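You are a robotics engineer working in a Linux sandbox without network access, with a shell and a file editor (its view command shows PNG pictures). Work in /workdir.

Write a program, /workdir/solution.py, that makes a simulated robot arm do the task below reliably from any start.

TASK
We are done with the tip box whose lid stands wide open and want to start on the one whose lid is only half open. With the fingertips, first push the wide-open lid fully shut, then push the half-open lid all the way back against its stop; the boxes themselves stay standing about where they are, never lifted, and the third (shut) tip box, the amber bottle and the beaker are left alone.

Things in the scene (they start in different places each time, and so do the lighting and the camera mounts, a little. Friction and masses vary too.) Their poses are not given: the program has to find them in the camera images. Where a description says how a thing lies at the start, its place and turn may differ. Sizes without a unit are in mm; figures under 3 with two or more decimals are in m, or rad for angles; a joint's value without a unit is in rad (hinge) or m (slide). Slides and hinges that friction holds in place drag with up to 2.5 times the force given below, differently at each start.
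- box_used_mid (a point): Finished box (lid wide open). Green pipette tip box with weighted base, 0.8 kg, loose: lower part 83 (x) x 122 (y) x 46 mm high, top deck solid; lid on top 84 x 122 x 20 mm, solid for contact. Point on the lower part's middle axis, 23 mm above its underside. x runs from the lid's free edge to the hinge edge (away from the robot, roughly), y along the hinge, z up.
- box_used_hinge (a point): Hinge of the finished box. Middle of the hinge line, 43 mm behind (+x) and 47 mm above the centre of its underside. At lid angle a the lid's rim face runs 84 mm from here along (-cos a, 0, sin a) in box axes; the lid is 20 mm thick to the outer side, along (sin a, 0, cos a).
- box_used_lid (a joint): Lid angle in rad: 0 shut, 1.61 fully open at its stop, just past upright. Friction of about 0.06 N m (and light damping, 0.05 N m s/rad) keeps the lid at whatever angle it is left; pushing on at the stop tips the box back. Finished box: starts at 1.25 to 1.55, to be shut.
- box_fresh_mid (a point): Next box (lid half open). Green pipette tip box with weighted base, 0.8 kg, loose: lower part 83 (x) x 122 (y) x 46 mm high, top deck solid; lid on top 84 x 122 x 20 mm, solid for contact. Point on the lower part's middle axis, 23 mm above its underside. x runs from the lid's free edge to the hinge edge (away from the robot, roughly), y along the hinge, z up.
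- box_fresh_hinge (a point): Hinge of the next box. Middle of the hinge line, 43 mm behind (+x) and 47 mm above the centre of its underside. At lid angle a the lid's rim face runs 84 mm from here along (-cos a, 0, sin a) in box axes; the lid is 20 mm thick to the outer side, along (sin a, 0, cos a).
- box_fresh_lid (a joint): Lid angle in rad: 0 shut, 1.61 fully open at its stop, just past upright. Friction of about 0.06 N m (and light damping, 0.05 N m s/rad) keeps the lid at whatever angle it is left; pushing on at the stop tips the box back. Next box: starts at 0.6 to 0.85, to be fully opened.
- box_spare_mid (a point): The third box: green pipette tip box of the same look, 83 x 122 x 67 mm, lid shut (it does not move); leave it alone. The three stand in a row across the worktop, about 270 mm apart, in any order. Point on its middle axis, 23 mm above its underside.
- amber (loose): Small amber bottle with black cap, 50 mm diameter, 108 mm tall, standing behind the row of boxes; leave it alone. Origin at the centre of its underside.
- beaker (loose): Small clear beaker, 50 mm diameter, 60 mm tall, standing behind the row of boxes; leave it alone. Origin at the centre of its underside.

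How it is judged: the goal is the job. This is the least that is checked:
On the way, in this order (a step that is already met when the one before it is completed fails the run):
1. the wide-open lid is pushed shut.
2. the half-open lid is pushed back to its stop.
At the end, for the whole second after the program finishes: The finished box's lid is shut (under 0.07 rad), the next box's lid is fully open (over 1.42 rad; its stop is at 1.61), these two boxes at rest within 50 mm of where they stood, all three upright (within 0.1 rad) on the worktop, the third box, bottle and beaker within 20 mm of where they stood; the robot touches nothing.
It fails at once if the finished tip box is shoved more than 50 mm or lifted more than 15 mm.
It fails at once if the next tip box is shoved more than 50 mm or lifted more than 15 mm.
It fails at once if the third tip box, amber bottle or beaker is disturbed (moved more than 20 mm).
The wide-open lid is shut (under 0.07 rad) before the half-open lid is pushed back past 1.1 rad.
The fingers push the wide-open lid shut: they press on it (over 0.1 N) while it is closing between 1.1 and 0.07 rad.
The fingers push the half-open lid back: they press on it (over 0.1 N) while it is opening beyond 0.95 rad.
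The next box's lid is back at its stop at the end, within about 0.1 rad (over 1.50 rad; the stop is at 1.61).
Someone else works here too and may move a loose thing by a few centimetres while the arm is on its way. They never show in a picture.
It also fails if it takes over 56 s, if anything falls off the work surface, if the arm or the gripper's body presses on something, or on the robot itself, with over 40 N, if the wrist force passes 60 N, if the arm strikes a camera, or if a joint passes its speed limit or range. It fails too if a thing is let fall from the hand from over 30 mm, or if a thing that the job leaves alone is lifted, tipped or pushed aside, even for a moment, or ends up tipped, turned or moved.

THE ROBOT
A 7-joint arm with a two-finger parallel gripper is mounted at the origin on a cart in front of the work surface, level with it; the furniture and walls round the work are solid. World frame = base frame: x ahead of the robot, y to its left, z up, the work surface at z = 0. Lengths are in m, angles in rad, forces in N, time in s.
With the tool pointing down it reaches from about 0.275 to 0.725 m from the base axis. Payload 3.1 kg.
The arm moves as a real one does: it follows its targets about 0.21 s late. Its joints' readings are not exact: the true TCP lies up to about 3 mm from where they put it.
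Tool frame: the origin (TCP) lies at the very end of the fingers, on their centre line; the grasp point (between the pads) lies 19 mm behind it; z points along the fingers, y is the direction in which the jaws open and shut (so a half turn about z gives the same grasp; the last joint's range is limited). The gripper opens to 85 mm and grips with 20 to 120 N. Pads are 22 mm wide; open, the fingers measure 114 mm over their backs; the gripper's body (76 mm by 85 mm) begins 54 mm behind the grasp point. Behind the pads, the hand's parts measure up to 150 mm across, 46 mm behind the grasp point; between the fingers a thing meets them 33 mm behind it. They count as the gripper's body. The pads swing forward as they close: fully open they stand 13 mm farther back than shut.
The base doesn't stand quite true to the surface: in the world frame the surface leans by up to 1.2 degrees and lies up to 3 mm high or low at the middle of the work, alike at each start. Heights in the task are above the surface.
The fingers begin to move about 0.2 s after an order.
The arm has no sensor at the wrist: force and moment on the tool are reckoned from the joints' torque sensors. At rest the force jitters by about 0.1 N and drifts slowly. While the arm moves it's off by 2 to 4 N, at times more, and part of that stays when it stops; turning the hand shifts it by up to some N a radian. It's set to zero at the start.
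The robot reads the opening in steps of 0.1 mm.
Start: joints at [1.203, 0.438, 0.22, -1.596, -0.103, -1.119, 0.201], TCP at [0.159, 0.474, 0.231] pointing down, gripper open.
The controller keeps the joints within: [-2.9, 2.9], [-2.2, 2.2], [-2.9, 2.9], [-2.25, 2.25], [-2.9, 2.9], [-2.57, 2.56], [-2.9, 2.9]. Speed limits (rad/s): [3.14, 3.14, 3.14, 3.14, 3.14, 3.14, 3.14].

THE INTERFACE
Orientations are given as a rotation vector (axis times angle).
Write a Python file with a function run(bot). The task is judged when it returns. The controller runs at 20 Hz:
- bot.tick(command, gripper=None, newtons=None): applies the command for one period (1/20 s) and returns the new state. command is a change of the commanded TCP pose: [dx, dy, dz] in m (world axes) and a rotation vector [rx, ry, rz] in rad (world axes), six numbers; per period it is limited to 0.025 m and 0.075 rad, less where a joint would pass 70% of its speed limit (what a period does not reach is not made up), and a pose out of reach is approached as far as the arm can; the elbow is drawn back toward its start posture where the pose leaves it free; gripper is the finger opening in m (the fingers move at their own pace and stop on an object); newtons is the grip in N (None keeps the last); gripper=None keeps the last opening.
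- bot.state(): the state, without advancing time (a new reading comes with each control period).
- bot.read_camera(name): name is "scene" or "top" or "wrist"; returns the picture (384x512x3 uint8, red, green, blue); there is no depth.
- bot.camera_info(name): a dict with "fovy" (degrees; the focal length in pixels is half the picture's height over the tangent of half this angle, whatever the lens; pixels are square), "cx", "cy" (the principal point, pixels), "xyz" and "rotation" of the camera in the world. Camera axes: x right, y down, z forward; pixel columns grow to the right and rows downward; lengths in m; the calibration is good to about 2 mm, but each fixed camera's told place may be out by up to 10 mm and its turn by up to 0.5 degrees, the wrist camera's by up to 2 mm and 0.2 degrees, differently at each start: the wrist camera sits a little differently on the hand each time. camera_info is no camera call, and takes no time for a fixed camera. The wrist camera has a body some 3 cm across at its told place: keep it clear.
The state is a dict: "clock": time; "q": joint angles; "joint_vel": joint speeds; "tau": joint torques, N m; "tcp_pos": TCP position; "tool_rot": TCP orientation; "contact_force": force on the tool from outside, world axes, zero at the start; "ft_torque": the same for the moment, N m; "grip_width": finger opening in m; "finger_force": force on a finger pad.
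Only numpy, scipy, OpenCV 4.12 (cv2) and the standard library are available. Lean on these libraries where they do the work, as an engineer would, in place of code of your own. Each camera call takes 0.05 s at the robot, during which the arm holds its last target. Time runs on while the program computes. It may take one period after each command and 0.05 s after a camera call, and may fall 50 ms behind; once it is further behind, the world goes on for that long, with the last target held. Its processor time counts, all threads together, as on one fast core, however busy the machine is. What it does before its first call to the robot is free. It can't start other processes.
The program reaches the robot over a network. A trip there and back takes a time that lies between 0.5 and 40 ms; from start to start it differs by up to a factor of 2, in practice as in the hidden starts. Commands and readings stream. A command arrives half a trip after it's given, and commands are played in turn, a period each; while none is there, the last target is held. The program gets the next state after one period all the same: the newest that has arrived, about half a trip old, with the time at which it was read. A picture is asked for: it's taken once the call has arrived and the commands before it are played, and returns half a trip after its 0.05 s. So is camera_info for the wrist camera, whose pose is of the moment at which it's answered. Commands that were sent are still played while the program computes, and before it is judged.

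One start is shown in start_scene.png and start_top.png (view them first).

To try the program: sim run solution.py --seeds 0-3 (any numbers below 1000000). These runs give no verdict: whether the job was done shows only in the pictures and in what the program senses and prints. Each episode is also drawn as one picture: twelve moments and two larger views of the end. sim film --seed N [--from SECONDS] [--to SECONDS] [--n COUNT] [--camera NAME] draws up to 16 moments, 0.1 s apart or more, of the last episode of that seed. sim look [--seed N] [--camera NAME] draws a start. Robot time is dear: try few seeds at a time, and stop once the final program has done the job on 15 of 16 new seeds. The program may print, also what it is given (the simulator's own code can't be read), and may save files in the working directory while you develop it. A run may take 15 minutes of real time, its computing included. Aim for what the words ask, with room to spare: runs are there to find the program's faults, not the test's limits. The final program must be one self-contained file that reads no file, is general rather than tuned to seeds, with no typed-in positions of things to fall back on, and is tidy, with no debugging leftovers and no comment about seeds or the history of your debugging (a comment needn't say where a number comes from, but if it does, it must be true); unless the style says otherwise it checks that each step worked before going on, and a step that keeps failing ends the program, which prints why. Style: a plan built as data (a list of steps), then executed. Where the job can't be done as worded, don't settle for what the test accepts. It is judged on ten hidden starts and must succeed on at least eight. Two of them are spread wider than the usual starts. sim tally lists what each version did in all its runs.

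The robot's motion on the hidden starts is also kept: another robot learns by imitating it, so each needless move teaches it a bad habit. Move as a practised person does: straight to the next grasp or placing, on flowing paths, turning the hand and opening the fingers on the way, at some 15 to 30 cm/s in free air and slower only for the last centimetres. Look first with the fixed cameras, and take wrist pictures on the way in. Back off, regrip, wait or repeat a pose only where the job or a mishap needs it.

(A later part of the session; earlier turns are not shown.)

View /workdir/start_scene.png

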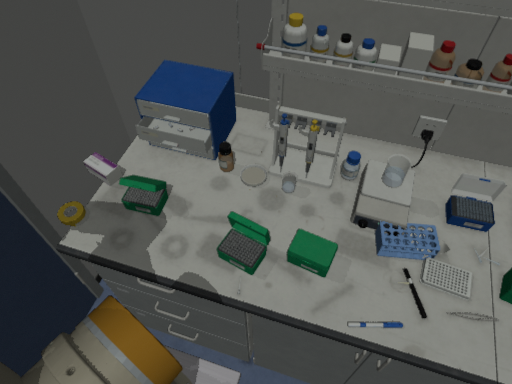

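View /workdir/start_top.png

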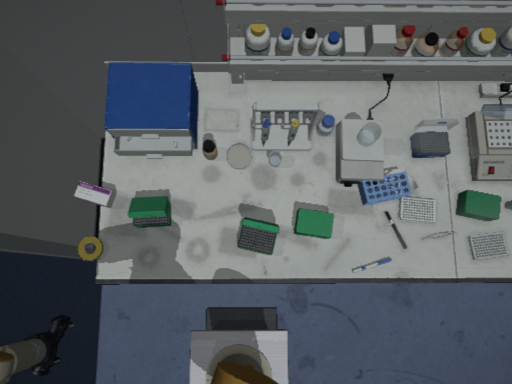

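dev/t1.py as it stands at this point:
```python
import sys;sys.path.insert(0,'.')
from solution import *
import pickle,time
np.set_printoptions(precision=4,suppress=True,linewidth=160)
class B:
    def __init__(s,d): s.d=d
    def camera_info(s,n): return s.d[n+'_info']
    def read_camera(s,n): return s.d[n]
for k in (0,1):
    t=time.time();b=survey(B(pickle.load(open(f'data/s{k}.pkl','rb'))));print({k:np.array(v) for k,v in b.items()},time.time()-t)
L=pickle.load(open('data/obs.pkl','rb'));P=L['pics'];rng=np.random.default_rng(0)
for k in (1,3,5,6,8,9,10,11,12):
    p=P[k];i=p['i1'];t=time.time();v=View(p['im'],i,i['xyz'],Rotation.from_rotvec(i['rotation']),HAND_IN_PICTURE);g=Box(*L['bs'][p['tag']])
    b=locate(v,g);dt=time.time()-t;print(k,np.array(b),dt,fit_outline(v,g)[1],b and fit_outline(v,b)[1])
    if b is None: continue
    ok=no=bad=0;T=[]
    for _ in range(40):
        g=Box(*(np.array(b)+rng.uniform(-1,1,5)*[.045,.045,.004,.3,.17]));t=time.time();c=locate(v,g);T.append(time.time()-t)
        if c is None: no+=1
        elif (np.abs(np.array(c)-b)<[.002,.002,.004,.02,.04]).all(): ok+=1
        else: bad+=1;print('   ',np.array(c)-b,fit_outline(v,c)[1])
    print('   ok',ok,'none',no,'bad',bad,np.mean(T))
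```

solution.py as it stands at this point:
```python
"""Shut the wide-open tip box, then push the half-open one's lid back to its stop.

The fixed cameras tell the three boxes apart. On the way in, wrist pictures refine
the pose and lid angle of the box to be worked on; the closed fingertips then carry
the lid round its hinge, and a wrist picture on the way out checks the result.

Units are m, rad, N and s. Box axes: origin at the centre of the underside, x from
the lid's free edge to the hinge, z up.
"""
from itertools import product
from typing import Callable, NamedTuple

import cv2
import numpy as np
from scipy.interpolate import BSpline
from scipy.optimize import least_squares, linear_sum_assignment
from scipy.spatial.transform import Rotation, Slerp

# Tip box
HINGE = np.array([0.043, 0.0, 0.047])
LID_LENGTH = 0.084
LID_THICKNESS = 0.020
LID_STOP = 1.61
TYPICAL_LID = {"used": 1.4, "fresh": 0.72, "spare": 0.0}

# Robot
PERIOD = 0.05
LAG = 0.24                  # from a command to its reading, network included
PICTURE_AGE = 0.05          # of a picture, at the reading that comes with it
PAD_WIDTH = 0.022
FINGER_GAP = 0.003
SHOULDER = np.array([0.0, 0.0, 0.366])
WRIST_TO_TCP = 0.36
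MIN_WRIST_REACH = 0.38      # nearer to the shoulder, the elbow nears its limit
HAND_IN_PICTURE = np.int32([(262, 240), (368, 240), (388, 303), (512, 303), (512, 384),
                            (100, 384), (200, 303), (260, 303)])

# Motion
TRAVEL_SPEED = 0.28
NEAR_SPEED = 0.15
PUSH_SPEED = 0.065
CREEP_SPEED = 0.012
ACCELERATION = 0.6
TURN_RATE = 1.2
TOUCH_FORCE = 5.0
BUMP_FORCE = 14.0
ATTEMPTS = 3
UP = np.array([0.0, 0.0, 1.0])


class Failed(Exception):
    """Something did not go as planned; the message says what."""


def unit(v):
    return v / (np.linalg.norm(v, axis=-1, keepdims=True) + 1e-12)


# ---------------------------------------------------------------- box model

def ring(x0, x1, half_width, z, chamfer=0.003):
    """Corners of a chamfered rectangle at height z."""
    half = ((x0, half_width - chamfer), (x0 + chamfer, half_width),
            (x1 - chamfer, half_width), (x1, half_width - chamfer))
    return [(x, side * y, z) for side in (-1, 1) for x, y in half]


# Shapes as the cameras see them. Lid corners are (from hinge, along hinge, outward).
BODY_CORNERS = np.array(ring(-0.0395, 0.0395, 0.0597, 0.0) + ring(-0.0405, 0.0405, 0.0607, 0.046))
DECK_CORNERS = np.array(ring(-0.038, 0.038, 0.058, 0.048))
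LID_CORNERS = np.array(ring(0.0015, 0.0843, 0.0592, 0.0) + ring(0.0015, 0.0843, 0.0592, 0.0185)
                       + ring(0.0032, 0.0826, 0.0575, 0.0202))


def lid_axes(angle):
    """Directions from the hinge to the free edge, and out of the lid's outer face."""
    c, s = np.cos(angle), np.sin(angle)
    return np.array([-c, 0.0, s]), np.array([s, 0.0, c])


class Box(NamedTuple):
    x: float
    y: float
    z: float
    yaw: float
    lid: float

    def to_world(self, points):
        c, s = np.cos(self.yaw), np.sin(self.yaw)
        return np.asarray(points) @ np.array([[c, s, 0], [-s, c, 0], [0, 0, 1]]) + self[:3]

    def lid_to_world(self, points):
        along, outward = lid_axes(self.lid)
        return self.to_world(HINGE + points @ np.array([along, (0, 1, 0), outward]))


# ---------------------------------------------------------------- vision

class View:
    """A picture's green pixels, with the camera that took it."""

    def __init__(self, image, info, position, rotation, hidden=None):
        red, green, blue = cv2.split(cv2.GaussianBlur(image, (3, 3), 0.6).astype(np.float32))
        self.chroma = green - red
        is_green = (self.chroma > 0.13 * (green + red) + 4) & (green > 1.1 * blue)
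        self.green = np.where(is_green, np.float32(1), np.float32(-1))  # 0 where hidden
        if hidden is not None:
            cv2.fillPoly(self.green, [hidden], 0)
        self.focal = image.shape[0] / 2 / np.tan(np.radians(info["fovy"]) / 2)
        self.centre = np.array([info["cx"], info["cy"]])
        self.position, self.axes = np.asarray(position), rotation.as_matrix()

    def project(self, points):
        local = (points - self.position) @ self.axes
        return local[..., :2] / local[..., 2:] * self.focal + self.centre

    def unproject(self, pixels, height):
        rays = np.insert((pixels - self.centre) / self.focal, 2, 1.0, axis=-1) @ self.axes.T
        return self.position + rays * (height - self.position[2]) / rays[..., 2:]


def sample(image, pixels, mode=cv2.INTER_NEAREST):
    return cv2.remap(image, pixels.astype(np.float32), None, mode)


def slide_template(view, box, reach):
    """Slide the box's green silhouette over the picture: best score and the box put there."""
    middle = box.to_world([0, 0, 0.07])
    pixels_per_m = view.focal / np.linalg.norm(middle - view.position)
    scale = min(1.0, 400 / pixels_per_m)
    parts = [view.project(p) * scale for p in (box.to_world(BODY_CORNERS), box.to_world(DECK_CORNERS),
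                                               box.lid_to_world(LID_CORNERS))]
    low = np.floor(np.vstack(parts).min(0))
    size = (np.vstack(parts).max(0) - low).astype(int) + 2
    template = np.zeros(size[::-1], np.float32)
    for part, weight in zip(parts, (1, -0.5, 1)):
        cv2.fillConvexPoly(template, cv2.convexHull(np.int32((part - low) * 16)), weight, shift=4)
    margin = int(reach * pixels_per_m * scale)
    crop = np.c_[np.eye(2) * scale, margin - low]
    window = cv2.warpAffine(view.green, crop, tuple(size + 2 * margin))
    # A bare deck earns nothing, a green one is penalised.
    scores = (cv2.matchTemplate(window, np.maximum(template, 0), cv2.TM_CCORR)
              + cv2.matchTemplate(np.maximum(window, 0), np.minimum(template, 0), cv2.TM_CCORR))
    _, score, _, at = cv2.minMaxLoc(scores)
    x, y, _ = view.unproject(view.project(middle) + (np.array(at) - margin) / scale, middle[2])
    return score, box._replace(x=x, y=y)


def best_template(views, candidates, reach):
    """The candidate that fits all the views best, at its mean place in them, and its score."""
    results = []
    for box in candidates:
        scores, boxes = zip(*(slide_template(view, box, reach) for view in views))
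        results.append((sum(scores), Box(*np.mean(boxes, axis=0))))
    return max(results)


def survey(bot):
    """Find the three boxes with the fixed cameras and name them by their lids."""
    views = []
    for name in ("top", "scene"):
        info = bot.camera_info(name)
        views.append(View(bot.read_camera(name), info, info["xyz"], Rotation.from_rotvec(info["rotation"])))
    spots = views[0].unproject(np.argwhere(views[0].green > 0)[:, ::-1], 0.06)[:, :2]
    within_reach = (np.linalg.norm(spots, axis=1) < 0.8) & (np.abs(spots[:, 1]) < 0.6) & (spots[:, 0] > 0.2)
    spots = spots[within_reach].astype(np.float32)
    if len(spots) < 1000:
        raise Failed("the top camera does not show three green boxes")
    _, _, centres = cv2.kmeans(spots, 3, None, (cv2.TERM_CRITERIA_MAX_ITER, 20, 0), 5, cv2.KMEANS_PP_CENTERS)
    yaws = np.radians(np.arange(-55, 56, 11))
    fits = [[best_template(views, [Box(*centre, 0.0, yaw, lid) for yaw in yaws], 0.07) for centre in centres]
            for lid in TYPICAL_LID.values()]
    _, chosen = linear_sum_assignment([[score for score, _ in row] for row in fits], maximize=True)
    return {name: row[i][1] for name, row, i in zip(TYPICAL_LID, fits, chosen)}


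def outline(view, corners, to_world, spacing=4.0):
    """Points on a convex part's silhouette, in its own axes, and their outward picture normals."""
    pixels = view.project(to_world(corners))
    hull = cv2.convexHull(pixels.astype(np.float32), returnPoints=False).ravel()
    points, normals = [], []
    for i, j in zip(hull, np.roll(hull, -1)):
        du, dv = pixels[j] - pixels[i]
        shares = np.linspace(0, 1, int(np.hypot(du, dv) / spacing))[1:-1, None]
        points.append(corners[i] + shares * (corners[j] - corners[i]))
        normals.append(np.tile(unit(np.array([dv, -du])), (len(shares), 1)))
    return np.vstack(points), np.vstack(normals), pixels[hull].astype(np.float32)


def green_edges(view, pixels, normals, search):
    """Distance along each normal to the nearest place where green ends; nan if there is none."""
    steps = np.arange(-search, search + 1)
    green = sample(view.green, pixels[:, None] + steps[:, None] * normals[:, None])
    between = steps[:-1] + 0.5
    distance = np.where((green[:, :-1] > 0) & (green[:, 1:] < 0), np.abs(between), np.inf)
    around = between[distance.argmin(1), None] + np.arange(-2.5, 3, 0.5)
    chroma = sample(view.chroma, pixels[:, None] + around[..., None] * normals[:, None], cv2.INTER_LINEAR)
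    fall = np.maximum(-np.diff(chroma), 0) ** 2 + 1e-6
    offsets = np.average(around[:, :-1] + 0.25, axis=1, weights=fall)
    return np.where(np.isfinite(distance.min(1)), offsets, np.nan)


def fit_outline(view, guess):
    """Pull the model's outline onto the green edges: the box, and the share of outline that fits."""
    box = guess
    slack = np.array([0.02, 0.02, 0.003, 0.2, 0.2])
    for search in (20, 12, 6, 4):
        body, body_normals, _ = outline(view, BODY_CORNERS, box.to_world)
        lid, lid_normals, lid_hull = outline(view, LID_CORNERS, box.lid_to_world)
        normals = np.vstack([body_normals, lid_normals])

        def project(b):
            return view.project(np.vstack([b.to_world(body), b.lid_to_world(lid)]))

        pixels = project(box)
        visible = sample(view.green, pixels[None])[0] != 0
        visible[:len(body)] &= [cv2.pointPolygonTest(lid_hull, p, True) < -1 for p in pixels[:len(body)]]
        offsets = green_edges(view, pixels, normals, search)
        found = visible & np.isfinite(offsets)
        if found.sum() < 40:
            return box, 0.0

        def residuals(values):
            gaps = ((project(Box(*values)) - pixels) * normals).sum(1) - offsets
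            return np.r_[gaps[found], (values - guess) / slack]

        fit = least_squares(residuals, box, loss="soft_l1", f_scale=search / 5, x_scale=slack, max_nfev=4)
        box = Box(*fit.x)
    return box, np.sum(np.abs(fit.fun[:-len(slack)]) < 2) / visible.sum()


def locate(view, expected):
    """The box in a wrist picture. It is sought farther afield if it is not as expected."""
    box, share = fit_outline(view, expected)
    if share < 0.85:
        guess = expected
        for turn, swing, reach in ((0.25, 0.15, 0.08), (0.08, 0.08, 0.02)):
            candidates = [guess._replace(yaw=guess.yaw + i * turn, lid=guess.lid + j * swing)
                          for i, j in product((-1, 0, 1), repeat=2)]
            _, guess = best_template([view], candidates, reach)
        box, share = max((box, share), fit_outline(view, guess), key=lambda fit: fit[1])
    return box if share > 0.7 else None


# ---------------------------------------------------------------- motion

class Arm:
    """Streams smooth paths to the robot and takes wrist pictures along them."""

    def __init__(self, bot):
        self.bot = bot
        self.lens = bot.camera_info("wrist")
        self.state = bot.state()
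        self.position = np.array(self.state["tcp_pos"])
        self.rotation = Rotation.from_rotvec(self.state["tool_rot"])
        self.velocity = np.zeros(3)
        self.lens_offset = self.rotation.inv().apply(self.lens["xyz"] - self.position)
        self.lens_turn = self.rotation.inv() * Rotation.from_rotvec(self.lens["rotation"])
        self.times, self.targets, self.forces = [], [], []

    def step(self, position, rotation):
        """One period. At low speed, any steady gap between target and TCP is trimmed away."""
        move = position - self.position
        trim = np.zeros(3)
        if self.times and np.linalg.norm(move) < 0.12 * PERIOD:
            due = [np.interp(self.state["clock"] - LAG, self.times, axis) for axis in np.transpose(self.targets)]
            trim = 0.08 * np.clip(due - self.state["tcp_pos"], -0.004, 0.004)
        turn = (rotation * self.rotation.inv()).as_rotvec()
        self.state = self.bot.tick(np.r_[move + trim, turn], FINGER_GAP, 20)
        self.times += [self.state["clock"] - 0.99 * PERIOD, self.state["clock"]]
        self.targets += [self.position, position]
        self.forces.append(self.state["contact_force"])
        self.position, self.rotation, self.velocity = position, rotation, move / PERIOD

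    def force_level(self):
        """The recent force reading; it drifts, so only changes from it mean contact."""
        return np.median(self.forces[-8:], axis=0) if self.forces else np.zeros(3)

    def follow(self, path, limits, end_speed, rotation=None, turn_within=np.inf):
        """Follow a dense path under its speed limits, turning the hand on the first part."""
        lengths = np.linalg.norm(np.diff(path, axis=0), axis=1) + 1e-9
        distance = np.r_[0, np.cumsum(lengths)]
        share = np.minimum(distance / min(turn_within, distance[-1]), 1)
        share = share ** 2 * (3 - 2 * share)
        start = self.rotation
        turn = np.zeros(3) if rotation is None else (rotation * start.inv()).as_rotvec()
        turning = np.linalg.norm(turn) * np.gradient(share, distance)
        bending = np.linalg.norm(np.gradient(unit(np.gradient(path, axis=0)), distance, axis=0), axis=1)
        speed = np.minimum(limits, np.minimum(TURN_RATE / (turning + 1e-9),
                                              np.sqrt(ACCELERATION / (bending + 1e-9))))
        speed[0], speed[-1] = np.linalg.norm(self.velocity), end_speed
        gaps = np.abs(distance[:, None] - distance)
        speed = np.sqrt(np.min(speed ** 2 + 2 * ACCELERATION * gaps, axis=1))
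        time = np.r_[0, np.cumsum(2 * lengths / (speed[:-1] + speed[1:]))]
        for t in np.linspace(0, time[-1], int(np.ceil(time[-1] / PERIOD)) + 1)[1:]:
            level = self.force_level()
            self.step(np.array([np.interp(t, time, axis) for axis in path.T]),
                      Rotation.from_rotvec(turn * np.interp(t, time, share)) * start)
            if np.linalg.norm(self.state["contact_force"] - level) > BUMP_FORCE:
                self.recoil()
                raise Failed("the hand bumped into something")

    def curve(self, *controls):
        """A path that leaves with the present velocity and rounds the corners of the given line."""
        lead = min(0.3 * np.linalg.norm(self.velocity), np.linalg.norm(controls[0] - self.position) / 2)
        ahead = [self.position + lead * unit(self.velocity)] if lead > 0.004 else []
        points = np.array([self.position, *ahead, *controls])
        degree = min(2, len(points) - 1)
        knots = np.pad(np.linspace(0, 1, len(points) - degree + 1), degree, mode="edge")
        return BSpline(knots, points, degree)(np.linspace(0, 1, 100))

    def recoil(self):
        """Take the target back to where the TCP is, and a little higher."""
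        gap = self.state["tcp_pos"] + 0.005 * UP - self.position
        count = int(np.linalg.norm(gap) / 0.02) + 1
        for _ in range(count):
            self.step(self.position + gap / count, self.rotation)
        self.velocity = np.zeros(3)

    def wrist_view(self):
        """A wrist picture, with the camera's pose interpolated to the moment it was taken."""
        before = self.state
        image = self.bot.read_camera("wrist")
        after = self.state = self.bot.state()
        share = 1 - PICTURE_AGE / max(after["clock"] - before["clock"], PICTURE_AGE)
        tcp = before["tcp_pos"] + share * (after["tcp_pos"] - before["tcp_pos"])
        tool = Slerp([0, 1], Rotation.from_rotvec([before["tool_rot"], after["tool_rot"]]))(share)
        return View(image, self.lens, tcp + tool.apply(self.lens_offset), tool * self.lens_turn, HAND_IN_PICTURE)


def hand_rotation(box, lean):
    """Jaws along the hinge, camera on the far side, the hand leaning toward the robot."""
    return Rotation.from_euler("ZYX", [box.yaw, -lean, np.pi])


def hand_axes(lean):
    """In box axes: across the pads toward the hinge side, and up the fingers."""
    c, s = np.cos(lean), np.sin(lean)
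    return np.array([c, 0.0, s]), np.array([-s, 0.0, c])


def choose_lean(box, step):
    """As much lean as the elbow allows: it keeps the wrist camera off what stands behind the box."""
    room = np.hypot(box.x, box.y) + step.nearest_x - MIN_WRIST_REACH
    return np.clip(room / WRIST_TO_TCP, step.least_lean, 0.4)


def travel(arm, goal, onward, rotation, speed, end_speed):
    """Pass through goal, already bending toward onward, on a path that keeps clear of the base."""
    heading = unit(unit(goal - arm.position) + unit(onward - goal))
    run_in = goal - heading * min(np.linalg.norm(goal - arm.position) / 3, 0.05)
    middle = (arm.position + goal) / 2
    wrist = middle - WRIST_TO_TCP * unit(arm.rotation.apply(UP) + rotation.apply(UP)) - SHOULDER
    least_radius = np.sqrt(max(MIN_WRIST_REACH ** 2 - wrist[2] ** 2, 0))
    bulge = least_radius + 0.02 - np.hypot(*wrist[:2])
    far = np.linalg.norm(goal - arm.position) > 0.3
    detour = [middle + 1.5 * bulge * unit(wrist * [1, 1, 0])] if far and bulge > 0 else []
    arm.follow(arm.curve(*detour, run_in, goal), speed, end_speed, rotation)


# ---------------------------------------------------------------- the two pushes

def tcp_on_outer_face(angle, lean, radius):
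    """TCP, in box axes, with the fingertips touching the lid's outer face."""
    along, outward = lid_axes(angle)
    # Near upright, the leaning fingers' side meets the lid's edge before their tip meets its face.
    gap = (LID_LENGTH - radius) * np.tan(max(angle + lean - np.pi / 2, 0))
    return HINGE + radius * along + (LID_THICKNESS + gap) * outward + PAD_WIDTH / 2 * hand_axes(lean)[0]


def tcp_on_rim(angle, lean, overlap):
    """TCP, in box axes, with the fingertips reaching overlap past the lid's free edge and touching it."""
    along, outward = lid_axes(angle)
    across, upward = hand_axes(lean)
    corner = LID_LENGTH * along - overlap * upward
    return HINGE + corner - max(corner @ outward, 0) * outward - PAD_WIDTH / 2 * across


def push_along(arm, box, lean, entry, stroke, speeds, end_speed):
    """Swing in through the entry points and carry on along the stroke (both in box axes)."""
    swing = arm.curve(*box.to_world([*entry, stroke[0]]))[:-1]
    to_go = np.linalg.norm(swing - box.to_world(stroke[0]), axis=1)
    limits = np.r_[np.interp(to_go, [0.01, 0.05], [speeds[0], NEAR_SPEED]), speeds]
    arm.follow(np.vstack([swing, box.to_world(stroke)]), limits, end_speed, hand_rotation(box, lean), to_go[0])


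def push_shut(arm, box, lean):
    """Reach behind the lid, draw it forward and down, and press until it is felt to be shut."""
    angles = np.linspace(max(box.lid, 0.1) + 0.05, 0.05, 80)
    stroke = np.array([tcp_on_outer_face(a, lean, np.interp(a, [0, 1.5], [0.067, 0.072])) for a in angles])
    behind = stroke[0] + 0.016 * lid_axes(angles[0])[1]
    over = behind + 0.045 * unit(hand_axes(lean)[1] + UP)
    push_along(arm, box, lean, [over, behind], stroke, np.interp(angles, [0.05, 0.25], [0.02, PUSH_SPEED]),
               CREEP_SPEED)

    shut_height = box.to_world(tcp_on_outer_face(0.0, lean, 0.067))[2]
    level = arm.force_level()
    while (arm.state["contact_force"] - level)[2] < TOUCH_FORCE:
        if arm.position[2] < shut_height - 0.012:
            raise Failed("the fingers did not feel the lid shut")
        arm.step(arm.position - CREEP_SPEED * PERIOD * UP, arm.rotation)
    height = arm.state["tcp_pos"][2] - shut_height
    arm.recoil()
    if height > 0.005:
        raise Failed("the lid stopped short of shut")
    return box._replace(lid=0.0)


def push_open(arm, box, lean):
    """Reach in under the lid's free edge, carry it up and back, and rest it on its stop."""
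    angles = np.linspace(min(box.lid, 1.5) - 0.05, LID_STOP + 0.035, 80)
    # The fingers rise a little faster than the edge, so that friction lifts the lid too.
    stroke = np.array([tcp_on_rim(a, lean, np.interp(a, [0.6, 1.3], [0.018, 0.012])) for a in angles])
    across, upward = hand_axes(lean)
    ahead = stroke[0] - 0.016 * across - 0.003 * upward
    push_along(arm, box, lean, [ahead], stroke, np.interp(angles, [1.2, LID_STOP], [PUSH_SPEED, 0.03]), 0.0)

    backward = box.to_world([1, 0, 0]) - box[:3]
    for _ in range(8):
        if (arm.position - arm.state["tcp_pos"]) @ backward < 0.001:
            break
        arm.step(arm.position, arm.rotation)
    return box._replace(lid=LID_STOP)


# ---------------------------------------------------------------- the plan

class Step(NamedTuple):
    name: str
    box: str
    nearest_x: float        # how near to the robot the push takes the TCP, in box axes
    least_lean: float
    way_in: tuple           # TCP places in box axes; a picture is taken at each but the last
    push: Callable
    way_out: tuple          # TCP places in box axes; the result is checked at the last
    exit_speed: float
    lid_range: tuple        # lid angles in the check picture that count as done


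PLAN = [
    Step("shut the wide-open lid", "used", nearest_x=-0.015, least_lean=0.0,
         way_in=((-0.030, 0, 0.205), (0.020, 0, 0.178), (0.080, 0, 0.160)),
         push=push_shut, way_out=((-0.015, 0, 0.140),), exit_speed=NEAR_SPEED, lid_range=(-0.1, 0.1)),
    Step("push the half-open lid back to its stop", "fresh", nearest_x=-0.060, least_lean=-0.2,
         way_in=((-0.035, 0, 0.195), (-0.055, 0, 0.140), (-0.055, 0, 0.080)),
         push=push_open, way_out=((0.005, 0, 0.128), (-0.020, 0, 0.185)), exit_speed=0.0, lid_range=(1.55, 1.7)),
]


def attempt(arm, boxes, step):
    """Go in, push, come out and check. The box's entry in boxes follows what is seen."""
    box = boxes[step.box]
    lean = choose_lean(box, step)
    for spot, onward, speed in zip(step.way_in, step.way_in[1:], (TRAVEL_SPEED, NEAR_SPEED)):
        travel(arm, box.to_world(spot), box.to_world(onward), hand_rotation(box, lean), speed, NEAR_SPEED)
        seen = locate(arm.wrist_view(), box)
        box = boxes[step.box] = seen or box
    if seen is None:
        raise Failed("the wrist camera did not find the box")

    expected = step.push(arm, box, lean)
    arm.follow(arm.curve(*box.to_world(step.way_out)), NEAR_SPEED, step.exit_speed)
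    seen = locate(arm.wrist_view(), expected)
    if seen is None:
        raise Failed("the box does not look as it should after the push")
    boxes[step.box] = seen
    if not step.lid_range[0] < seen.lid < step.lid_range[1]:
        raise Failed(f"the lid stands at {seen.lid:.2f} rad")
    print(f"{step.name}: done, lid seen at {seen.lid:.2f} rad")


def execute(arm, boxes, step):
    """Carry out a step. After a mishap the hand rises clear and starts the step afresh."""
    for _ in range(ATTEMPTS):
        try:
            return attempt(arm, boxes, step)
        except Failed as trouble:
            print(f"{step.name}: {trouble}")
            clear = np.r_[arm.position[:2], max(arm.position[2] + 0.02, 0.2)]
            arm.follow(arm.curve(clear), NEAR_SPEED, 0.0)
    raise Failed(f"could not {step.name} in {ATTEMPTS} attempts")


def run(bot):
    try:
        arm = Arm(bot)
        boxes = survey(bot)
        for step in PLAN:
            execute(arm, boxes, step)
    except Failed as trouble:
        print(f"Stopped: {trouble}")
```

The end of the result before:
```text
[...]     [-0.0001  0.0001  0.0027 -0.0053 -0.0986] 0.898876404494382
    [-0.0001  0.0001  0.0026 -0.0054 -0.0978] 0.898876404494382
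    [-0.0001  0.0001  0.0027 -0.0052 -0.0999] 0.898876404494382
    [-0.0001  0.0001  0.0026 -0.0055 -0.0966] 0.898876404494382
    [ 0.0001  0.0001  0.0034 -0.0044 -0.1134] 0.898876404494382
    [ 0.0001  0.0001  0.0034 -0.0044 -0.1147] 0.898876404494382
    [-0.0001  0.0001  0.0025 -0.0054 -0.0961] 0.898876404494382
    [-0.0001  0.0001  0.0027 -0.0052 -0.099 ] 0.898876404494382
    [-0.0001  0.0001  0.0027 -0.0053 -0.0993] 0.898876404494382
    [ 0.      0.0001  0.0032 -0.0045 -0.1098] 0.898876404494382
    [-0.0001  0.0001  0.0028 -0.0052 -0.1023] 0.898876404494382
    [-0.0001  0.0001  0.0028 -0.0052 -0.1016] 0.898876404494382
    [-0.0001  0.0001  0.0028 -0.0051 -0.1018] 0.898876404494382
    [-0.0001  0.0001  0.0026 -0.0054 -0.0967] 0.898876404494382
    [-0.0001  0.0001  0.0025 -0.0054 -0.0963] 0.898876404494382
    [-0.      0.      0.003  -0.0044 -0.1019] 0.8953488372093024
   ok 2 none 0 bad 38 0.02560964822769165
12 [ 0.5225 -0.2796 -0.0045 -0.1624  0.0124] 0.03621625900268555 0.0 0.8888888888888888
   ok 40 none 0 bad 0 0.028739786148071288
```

```bash
cd /workdir; python3 - <<'E'
s=open('solution.py').read()
s=s.replace("""        box = Box(*fit.x)
""","""        box = Box(*fit.x[:4], abs(fit.x[4]))    # from above, a lid sunk into the box looks like one ajar
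""")
s=s.replace("((0.25, 0.15, 0.08), (0.08, 0.08, 0.02))","((0.25, 0.15, 0.08), (0.12, 0.1, 0.04), (0.05, 0.05, 0.015))")
s=s.replace("lid=guess.lid + j * swing)","lid=abs(guess.lid + j * swing))")
s=s.replace("lid_range=(-0.1, 0.1)","lid_range=(0.0, 0.1)").replace("step.lid_range[0] < seen.lid <","step.lid_range[0] <= seen.lid <")
open('solution.py','w').write(s)
E
OMP_NUM_THREADS=1 python3 dev/t1.py | grep -v '^    \['
cat > dev/tail.py <<'E'

import pickle as _pk, time as _t
np.set_printoptions(precision=4,suppress=True,linewidth=160)
_L={'st':[],'pics':[],'looks':[]}
_run,_locate,_survey,_step,_recoil=run,locate,survey,Arm.step,Arm.recoil
def locate(v,e):
    b=_locate(v,e);print(' t=%.2f'%_L['st'][-1]['clock'],'look',b and np.array(b),'d mm',b and ((np.array(b)-e)*1000).round(0))
    _L['looks'].append(dict(pos=v.position,axes=v.axes,focal=v.focal,centre=v.centre,e=tuple(e),b=b and tuple(b),n=len(_L['st']),im=_L['pics'][-1][1]));return b
def survey(bot):
    b=_survey(bot);_L['survey']={k:tuple(v) for k,v in b.items()};print({k:np.array(v)[[0,1,3]].round(3).tolist() for k,v in b.items()});return b
def _s(self,p,r):
    _step(self,p,r);_L['st'].append(dict(self.state,cmd=p.copy()))
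def _r(self):
    b=[l['b'] for l in _L['looks'] if l['b']][-1];tilt=np.arccos(-self.rotation.apply(UP)[2])
    print(' t=%.2f'%self.state['clock'],'recoil, tip height over model shut lid mm %.1f'%(1e3*(self.state['tcp_pos'][2]-.011*np.sin(tilt)-.067-b[2])));_recoil(self)
Arm.step=_s;Arm.recoil=_r
class _B:
    def __init__(s,b): s.b=b
    def __getattr__(s,n): return getattr(s.b,n)
    def read_camera(s,n):
        im=s.b.read_camera(n);_L['pics'].append((n,im,None if n=='wrist' else s.b.camera_info(n)));return im
def run(bot):
    try: _run(_B(bot))
    finally:
        q=np.array([s['q'] for s in _L['st']]);print(' min q4 %.2f max|q7| %.2f'%(q[:,3].min(),abs(q[:,6]).max()))
        _L['end']=[(n,bot.read_camera(n),bot.camera_info(n)) for n in ('top','scene')]
        u=_L['survey']['used'];n='%d_%d'%(u[0]*1000,u[1]*1000);print(' log',n);_pk.dump(_L,open(f'/workdir/data/r_{n}.pkl','wb'))
E
cat > dev/go.sh <<'E'
cd /workdir; cat solution.py dev/tail.py > dev/logged.py; sim run dev/logged.py --seeds $1
E
sh dev/go.sh 0
```

```text
{'used': array([0.5127, 0.1043, 0.    , 0.    , 1.4   ]), 'fresh': array([ 0.4179, -0.1836,  0.    ,  0.    ,  0.72  ]), 'spare': array([ 0.4989,  0.329 ,  0.    , -0.192 ,  0.    ])} 0.22454023361206055
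{'used': array([0.44  , 0.0909, 0.    , 0.384 , 1.4   ]), 'fresh': array([ 0.563 ,  0.2915,  0.    , -0.384 ,  0.72  ]), 'spare': array([ 0.5243, -0.2758,  0.    , -0.192 ,  0.    ])} 0.2228550910949707
1 [ 0.4443  0.0863 -0.0005  0.4817  1.2735] 0.016597747802734375 0.9863013698630136 0.9931506849315068
   ok 36 none 4 bad 0 0.03673916459083557
3 [ 0.4439  0.0862 -0.001   0.4841  1.2706] 0.016381025314331055 1.0 1.0
   ok 40 none 0 bad 0 0.03966701030731201
5 [ 0.4435  0.0869 -0.0005  0.4799  1.2756] 0.014693021774291992 0.9774011299435028 0.9774011299435028
   ok 39 none 1 bad 0 0.03378761410713196
6 [ 0.4439  0.0863 -0.0008  0.4806  1.2743] 0.012778520584106445 0.9814814814814815 0.9754601226993865
   ok 40 none 0 bad 0 0.03713719248771667
8 [ 0.5548  0.2875 -0.001  -0.4439  0.8233] 0.013586044311523438 0.94 0.9333333333333333
   ok 40 none 0 bad 0 0.03896090388298035
9 [ 0.5569  0.2875  0.0019 -0.4492  0.8234] 0.013668060302734375 0.9211822660098522 0.9211822660098522
   ok 40 none 0 bad 0 0.03783619999885559
10 [ 0.5557  0.2875  0.0007 -0.4452  0.8259] 0.012927770614624023 0.8731707317073171 0.8780487804878049
   ok 38 none 2 bad 0 0.047036242485046384
11 [ 0.5242 -0.2795 -0.0028 -0.1674  0.0771] 0.043402910232543945 0.30851063829787234 0.8924731182795699
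   ok 13 none 1 bad 26 0.03324841856956482
12 [ 0.5225 -0.2796 -0.0046 -0.1625  0.0131] 0.03972291946411133 0.0 0.8888888888888888
   ok 40 none 0 bad 0 0.035505658388137816
seed 0: ran (7.92 s, 0.23 s of it while the program computed)
  peaks (forces smoothed over 0.04 s; joint_speed as a share of its limit): {'wrist_N': 31.36, 'joint_speed': 0.23}
  printed:
    {'used': [0.44, 0.091, 0.384], 'fresh': [0.563, 0.291, -0.384], 'spare': [0.524, -0.276, -0.192]}
     t=2.48 look [ 0.4434  0.0877 -0.0003  0.4825  1.2738] d mm [   4.   -3.   -0.   99. -126.]
     t=3.08 look [ 0.4437  0.0861 -0.0006  0.4792  1.2753] d mm [ 0. -2. -0. -3.  1.]
     t=6.17 recoil, tip height over model shut lid mm 0.3
     t=6.27 recoil, tip height over model shut lid mm -0.3
    shut the wide-open lid: the hand bumped into something
     t=6.37 recoil, tip height over model shut lid mm -0.4
    Stopped: the hand bumped into something
     min q4 -2.05 max|q7| 0.27
     log 439_90
seed 0 drawn, picture: /workdir/pics/film_4_0.png
1 run
```

```bash
cd /workdir; cat > dev/tr.py <<'E'
import sys,pickle;sys.path.insert(0,'.')
from solution import *
np.set_printoptions(precision=1,suppress=True,linewidth=160)
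L=pickle.load(open(f'data/r_{sys.argv[1]}.pkl','rb'));t0,t1=map(float,sys.argv[2:4])
for i,s in enumerate(L['st']):
    if t0<=s['clock']<=t1:
        b=[l['b'] for l in L['looks'] if l['b'] and l['n']<=i][-1];R=Rotation.from_euler('z',-b[3])
        print('%.2f'%s['clock'],R.apply(s['cmd']-b[:3])*1e3,R.apply(s['tcp_pos']-b[:3])*1e3,R.apply(s['contact_force']))
E
python3 dev/tr.py 439_90 3.2 8
```

View /workdir/pics/film_4_0.png

```text
3.22 [ 27.4   1.4 175.5] [  9.7   2.7 185.5] [ 2.3 -3.1  1.2]
3.27 [ 34.4   1.2 173.1] [ 14.8   2.9 182.8] [ 2.2 -2.9  0.9]
3.32 [ 41.6   0.9 171.3] [ 18.2   2.8 181. ] [ 0.9 -2.5  0.3]
3.37 [ 48.7   0.7 170.2] [ 21.8   2.4 179.6] [-0.4 -4.3  0.4]
3.42 [ 54.4   0.5 170.1] [ 26.6   2.  177.9] [ 0.4 -3.1 -0.4]
3.47 [ 58.8   0.3 170.1] [ 33.1   1.8 176.3] [ 0.6 -1.   1.3]
3.52 [ 62.2   0.2 168.7] [ 40.6   1.7 174.7] [ 1.1 -2.6 -0.2]
3.57 [ 65.1   0.1 165.9] [ 47.8   1.4 173.3] [ 1.6 -3.3  0.4]
3.62 [ 67.5   0.  161.2] [ 53.1   1.4 172.2] [ 1.  -4.4 -1.1]
3.67 [ 69.    0.  155.3] [ 57.4   1.2 171.1] [ 1.5 -2.4  0.9]
3.72 [ 69.7   0.  149.7] [ 61.2   0.8 169.6] [ 2.3 -3.4 -0.3]
3.77 [ 69.9   0.  144.6] [ 63.4   0.8 167.1] [ 1.9 -3.9  1.4]
3.82 [ 69.6  -0.  139.9] [ 64.5   0.9 163.2] [ 1.9 -4.5  1.4]
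3.87 [ 68.8   0.  135.7] [ 66.6   0.7 158.7] [ 0.7 -2.6 -0.1]
3.92 [ 67.5  -0.  132. ] [ 69.5   0.4 154.4] [ 2.  -1.9  0.2]
3.97 [ 65.7  -0.  129. ] [ 71.9   0.1 150.4] [ 2.3 -2.9  0.4]
4.02 [ 63.4  -0.  126.6] [ 72.1   0.  145.8] [ 2.9 -1.4  0.9]
4.07 [ 60.8   0.  124.7] [ 70.9   0.1 141. ] [ 2.1 -2.4  0.5]
4.12 [ 57.9   0.  123.4] [ 69.2   0.2 136.8] [ 2.5 -4.3  0.3]
4.17 [ 54.7  -0.  122.8] [ 67.4   0.2 133.2] [ 2.3 -2.  -0.1]
4.22 [ 51.5   0.  122.6] [ 65.5   0.2 130.3] [ 3.7 -3.3  0.4]
4.27 [ 48.3  -0.  122.3] [ 63.1   0.1 128. ] [ 2.6 -3.9 -0.3]
4.32 [ 45.1   0.  121.8] [ 60.4  -0.1 125.7] [ 2.1 -2.3 -0.4]
4.37 [ 41.9  -0.  121.2] [ 56.8  -0.1 123.1] [ 1.1 -3.2 -0.7]
4.42 [ 38.8   0.  120.5] [ 53.5  -0.2 121. ] [ 4.  -2.2  1.1]
4.47 [ 35.6   0.  119.6] [ 51.   -0.3 120.5] [ 4.6 -2.8  3.7]
4.52 [ 32.6  -0.  118.6] [ 48.3  -0.3 120.4] [ 3.6 -2.7  2.1]
4.57 [ 29.6  -0.  117.4] [ 45.3  -0.2 120.1] [ 4.4 -3.7 -0.2]
4.62 [ 26.6   0.  116.2] [ 42.4  -0.  119.9] [ 2.8 -3.   0.4]
4.67 [ 23.7  -0.  114.8] [ 39.5   0.2 119.4] [ 3.7 -3.2 -0.5]
4.72 [ 20.8   0.  113.2] [ 36.5   0.4 118.8] [ 4.5 -4.2  1.6]
4.77 [ 18.1  -0.  111.6] [ 33.6   0.6 118. ] [ 3.8 -4.6  0.5]
4.82 [ 15.4   0.  109.8] [ 30.6   0.8 116.9] [ 4.  -4.8  1.2]
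4.87 [ 12.8   0.  107.9] [ 27.7   1.  115.7] [ 2.8 -5.   1.3]
4.92 [ 10.2  -0.  105.9] [ 24.7   1.1 114.4] [ 4.6 -4.4  1.7]
4.97 [  7.8  -0.  103.7] [ 21.7   1.  112.9] [ 2.9 -3.6  1.1]
5.02 [  5.5   0.  101.5] [ 18.7   0.9 111.2] [ 3.7 -2.6  0.7]
5.07 [ 3.2  0.  99.2] [ 15.8   0.9 109.5] [ 4.2 -3.2  1.3]
5.12 [ 1.1  0.  96.7] [ 13.    0.8 107.6] [ 3.2 -2.3  1.3]
5.17 [-0.9 -0.  94.2] [ 10.4   0.6 105.7] [ 2.3 -2.7  2.6]
5.22 [-2.8 -0.  91.6] [  8.    0.4 104. ] [ 3.3 -2.4  2.9]
5.27 [-4.5 -0.  88.9] [  5.9   0.1 102.4] [ 3.6 -2.6  2.1]
5.32 [-6.2  0.  86.1] [  4.   -0.2 100.9] [ 4.3 -1.9 -0. ]
5.37 [-7.7  0.  83.3] [ 2.3 -0.4 99.2] [ 3.  -1.1  3.9]
5.42 [-8.9  0.  80.9] [-0.  -0.5 96.5] [ 1.  -1.9  3.8]
5.47 [-9.8  0.  78.7] [-2.5 -0.6 93.3] [ 1.6 -0.9  4.1]
5.52 [-10.5  -0.   76.9] [-4.7 -0.7 90. ] [ 1.1 -2.9  3.5]
5.57 [-11.1   0.   75.3] [-6.8 -0.8 86.7] [ 1.  -1.9  3.1]
5.62 [-11.6   0.   73.9] [-8.5 -0.9 83.7] [ 0.5 -1.1  3.1]
5.67 [-11.9  -0.   72.8] [-9.8 -1.  81.1] [ 2.7 -2.7  3. ]
5.72 [-12.2  -0.   72. ] [-10.9  -1.1  78.8] [ 2.7 -2.9  2. ]
5.77 [-12.2  -0.   71.4] [-11.7  -1.2  76.8] [ 1.8 -0.9  2.5]
5.82 [-12.2  -0.   70.8] [-12.4  -1.3  75.1] [ 1.9 -0.6  1.9]
5.87 [-12.2  -0.   70.2] [-12.9  -1.3  73.7] [ 3.  -1.5  2.6]
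5.92 [-12.2  -0.   69.6] [-13.3  -1.3  72.6] [ 1.6 -3.3  2.2]
5.97 [-12.2  -0.   69. ] [-13.6  -1.2  71.6] [ 0.6 -4.2  2.8]
6.02 [-12.2  -0.   68.4] [-13.6  -1.   70.8] [ 0.8 -3.2  2.3]
6.07 [-12.2  -0.   67.8] [-13.4  -0.8  70. ] [ 1.3 -3.2  2.2]
6.12 [-12.2  -0.   67.2] [-13.3  -0.7  69.4] [-0.3 -3.2  5.8]
6.17 [-12.2  -0.   66.6] [-13.3  -0.8  69. ] [-2.1 -2.1 14.5]
6.22 [-13.3  -0.8  74. ] [-13.4  -0.8  68.6] [-4.2 -2.6 22.5]
6.27 [-13.4  -0.8  74.7] [-13.4  -0.9  68.3] [-6.3 -0.8 29.2]
6.32 [-13.4  -0.9  73.3] [-13.4  -0.9  68.2] [-6.4 -0.4 31. ]
6.37 [-13.4  -0.9  74.3] [-13.4  -0.9  68.3] [-6.  -0.8 29.4]
6.42 [-13.4  -0.9  73.3] [-13.4  -0.9  68.5] [-4.6 -1.3 23.1]
```

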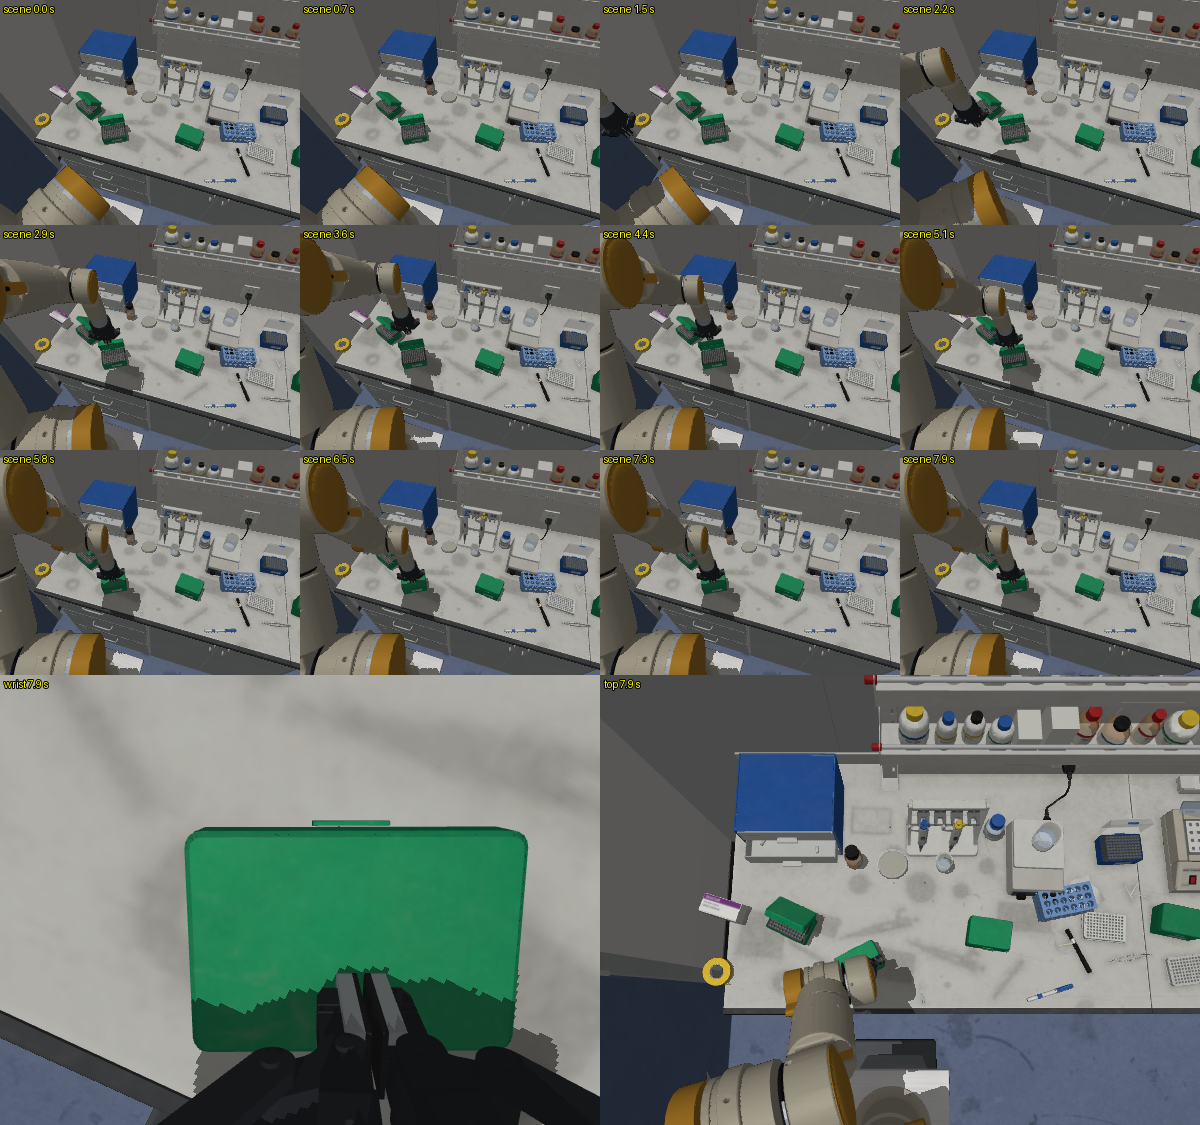

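```bash
cd /workdir; python3 - <<'E'
s=open('solution.py').read()
s=s.replace("CREEP_SPEED = 0.012","CREEP_SPEED = 0.006").replace("TOUCH_FORCE = 5.0","TOUCH_FORCE = 4.5")
s=s.replace("rotation=None, turn_within=np.inf):","rotation=None, turn_within=np.inf, guarded=True):")
s=s.replace("            if np.linalg.norm(self.state[\"contact_force\"] - level) > BUMP","            if guarded and np.linalg.norm(self.state[\"contact_force\"] - level) > BUMP")
s=s.replace("NEAR_SPEED, step.exit_speed)","NEAR_SPEED, step.exit_speed, guarded=False)").replace("arm.curve(clear), NEAR_SPEED, 0.0)","arm.curve(clear), NEAR_SPEED, 0.0, guarded=False)")
s=s.replace("+ 0.05, 0.05, 80)","+ 0.05, 0.04, 80)").replace("np.interp(angles, [0.05, 0.25], [0.02, PUSH_SPEED])","np.interp(angles, [0.04, 0.2], [0.015, PUSH_SPEED])")
s=s.replace("over = behind + 0.045 *","over = behind + 0.040 *")
s=s.replace("((-0.030, 0, 0.205), (0.020, 0, 0.178), (0.080, 0, 0.160))","((-0.030, 0, 0.198), (0.018, 0, 0.176), (0.080, 0, 0.170))")
s=s.replace("shut_height - 0.012","shut_height - 0.008")
open('solution.py','w').write(s)
E
cat > dev/off.py <<'E'
import sys;sys.path.insert(0,'.')
import solution as S
from solution import *
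np.set_printoptions(precision=3,suppress=True,linewidth=160)
class Bot:
    def __init__(s,B): s.P=[np.array([.159,.474,.231])]*8;s.R=[Rotation.from_rotvec([2.547,1.834,0])]*8;s.t=0;s.log=[];s.B=B
    def camera_info(s,n): return dict(xyz=np.zeros(3),rotation=np.zeros(3))
    def state(s):
        p=np.mean(s.P[-8:-3],0);u=s.B['used'];f=np.zeros(3)
        if np.hypot(*(p[:2]-u[:2]))<.04: f[2]=14000*max(0,.067+.011*np.sin(np.arccos(min(1,-s.R[-5].apply(UP)[2])))-p[2])
        return dict(clock=s.t,tcp_pos=p,tool_rot=s.R[-5].as_rotvec(),contact_force=f)
    def tick(s,c,*a):
        assert np.linalg.norm(c[:3])<.025 and np.linalg.norm(c[3:])<.075,c
        s.P.append(s.P[-1]+c[:3]);s.R.append(Rotation.from_rotvec(c[3:])*s.R[-1]);s.t+=.05;st=s.state();s.log.append(st);return st
def sim(B):
    S.survey=lambda b:dict(B);S.locate=lambda v,e:e;S.print=lambda *a:None if 'done' in a[0] else print(a)
    def wv(a): a.bot.tick(np.zeros(6));a.state=a.bot.tick(np.zeros(6))
    S.Arm.wrist_view=wv
    b=Bot(B);S.run(b);p=np.array([s['tcp_pos'] for s in b.log]);R=Rotation.from_rotvec([s['tool_rot'] for s in b.log]);return p,R
im=np.full((900,1800,3),255,np.uint8)
for k,(r,a,c) in enumerate(((.38,1.55,.6),(.48,1.25,.85),(.62,1.55,.6))):
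    B=dict(used=Box(r,0,0,0,a),fresh=Box(r,-.2,0,0,c)) if k else dict(used=Box(r,.2,0,0,a),fresh=Box(r,0,0,0,c))
    p,R=sim(B);cut=np.argmax((np.arange(len(p))>np.argmax(p[:,2]<.074))&(p[:,2]>.14))
    for j,(n,sl) in enumerate((('used',slice(0,cut)),('fresh',slice(cut,None)))):
        b=B[n];f=lambda q:np.int32(np.c_[(q[:,0]-b.x)*2200+280+600*k,450*j+520-q[:,2]*2200])
        cv2.polylines(im,[cv2.convexHull(f(b.lid_to_world(LID_CORNERS)))],True,(0,150,0),2)
        cv2.polylines(im,[cv2.convexHull(f(b.to_world(BODY_CORNERS[8:])))],True,(0,150,0),2)
        for q,rr in zip(p[sl],R[sl]):
            if abs(q[1]-b.y)<.07: cv2.polylines(im,[f(q+rr.apply([[-.011,0,-.02],[-.011,0,0],[.011,0,0],[.011,0,-.02]]))],False,(200,120,120),1);cv2.circle(im,tuple(f(q[None])[0]),2,(0,0,255),-1)
cv2.imwrite('dev/o.png',im)
rng=np.random.default_rng(0);W=[]
for i in range(150):
    ys=rng.permutation([-.24,.03,.3])+rng.uniform(-.06,.06,3)
    B={n:Box(rng.uniform(.37,.62),y,0,rng.uniform(-.7,.7),a) for n,y,a in zip(('used','fresh'),ys,(1.4,.7))}
    p,R=sim(B);w=np.linalg.norm(p-R.apply([0,0,.36])-SHOULDER,axis=1);cam=p+R.apply([.082,-.019,-.143])
    W.append((w.min(),w.max(),len(p)*.05,cam[:,0].max(),cam[cam[:,0].argmax(),2],p[:,2].max()))
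    if w.min()<.36: print(w.min(),w.argmin()*.05,p[w.argmin()],np.array(list(B.values())).ravel())
print(np.min(W,0),np.mean(W,0),np.max(W,0))
E
python3 dev/off.py
```

View /workdir/dev/o.png

```text
0.35095535119180366 2.45 [ 0.398 -0.027  0.213] [ 0.477 -0.196  0.    -0.016  1.4    0.614 -0.023  0.     0.386  0.7  ]
0.35872026683575525 2.15 [0.4   0.059 0.213] [ 0.556 -0.185  0.    -0.452  1.4    0.467 -0.021  0.    -0.612  0.7  ]
0.35492208418584775 2.0 [0.394 0.113 0.213] [ 0.529 -0.021  0.    -0.005  1.4    0.411 -0.292  0.     0.243  0.7  ]
0.3496313785002834 2.5 [ 0.418 -0.032  0.213] [ 0.5   -0.217  0.    -0.052  1.4    0.442  0.31   0.    -0.379  0.7  ]
0.35713861928881036 2.5 [ 0.393 -0.038  0.213] [ 0.462 -0.215  0.     0.106  1.4    0.511  0.341  0.     0.611  0.7  ]
0.3454939662811754 2.5500000000000003 [ 0.358 -0.069  0.212] [ 0.406 -0.278  0.    -0.681  1.4    0.478  0.006  0.     0.367  0.7  ]
0.34526315084984693 2.5500000000000003 [ 0.4   -0.046  0.212] [ 0.475 -0.22   0.    -0.17   1.4    0.4    0.241  0.    -0.102  0.7  ]
0.34168190660922615 2.6500000000000004 [ 0.382 -0.077  0.212] [ 0.431 -0.284  0.    -0.288  1.4    0.475  0.284  0.     0.647  0.7  ]
0.3426283176329872 2.5 [ 0.388 -0.046  0.212] [ 0.461 -0.248  0.    -0.583  1.4    0.534  0.006  0.     0.303  0.7  ]
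0.3479880101820279 2.45 [ 0.365 -0.043  0.212] [ 0.427 -0.252  0.    -0.654  1.4    0.415  0.068  0.     0.382  0.7  ]
0.35407016317011786 2.35 [ 0.368 -0.01   0.213] [ 0.444 -0.184  0.    -0.099  1.4    0.512  0.047  0.    -0.203  0.7  ]
0.3574807219676143 2.45 [ 0.323 -0.045  0.213] [ 0.37  -0.228  0.    -0.024  1.4    0.522  0.243  0.    -0.57   0.7  ]
0.34877306337958613 2.5 [ 0.343 -0.059  0.212] [ 0.387 -0.268  0.    -0.642  1.4    0.508 -0.024  0.    -0.443  0.7  ]
0.3586025524617777 2.0 [0.405 0.12  0.213] [ 0.551 -0.019  0.     0.088  1.4    0.388 -0.184  0.     0.479  0.7  ]
0.3572616644531274 2.5500000000000003 [ 0.388 -0.049  0.213] [ 0.447 -0.239  0.     0.085  1.4    0.569  0.015  0.    -0.082  0.7  ]
0.3433772603697595 2.6 [ 0.392 -0.064  0.212] [ 0.454 -0.256  0.    -0.223  1.4    0.576  0.343  0.    -0.064  0.7  ]
0.35886198903522365 1.9500000000000002 [0.402 0.13  0.214] [ 0.541  0.016  0.     0.38   1.4    0.47   0.331  0.    -0.533  0.7  ]
0.34684809975358305 2.5 [ 0.384 -0.047  0.212] [ 0.453 -0.227  0.    -0.214  1.4    0.61  -0.026  0.    -0.471  0.7  ]
[ 0.342  0.549 11.6    0.505  0.253  0.231] [ 0.387  0.565 13.179  0.619  0.292  0.231] [ 0.465  0.661 14.95   0.722  0.306  0.231]
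```

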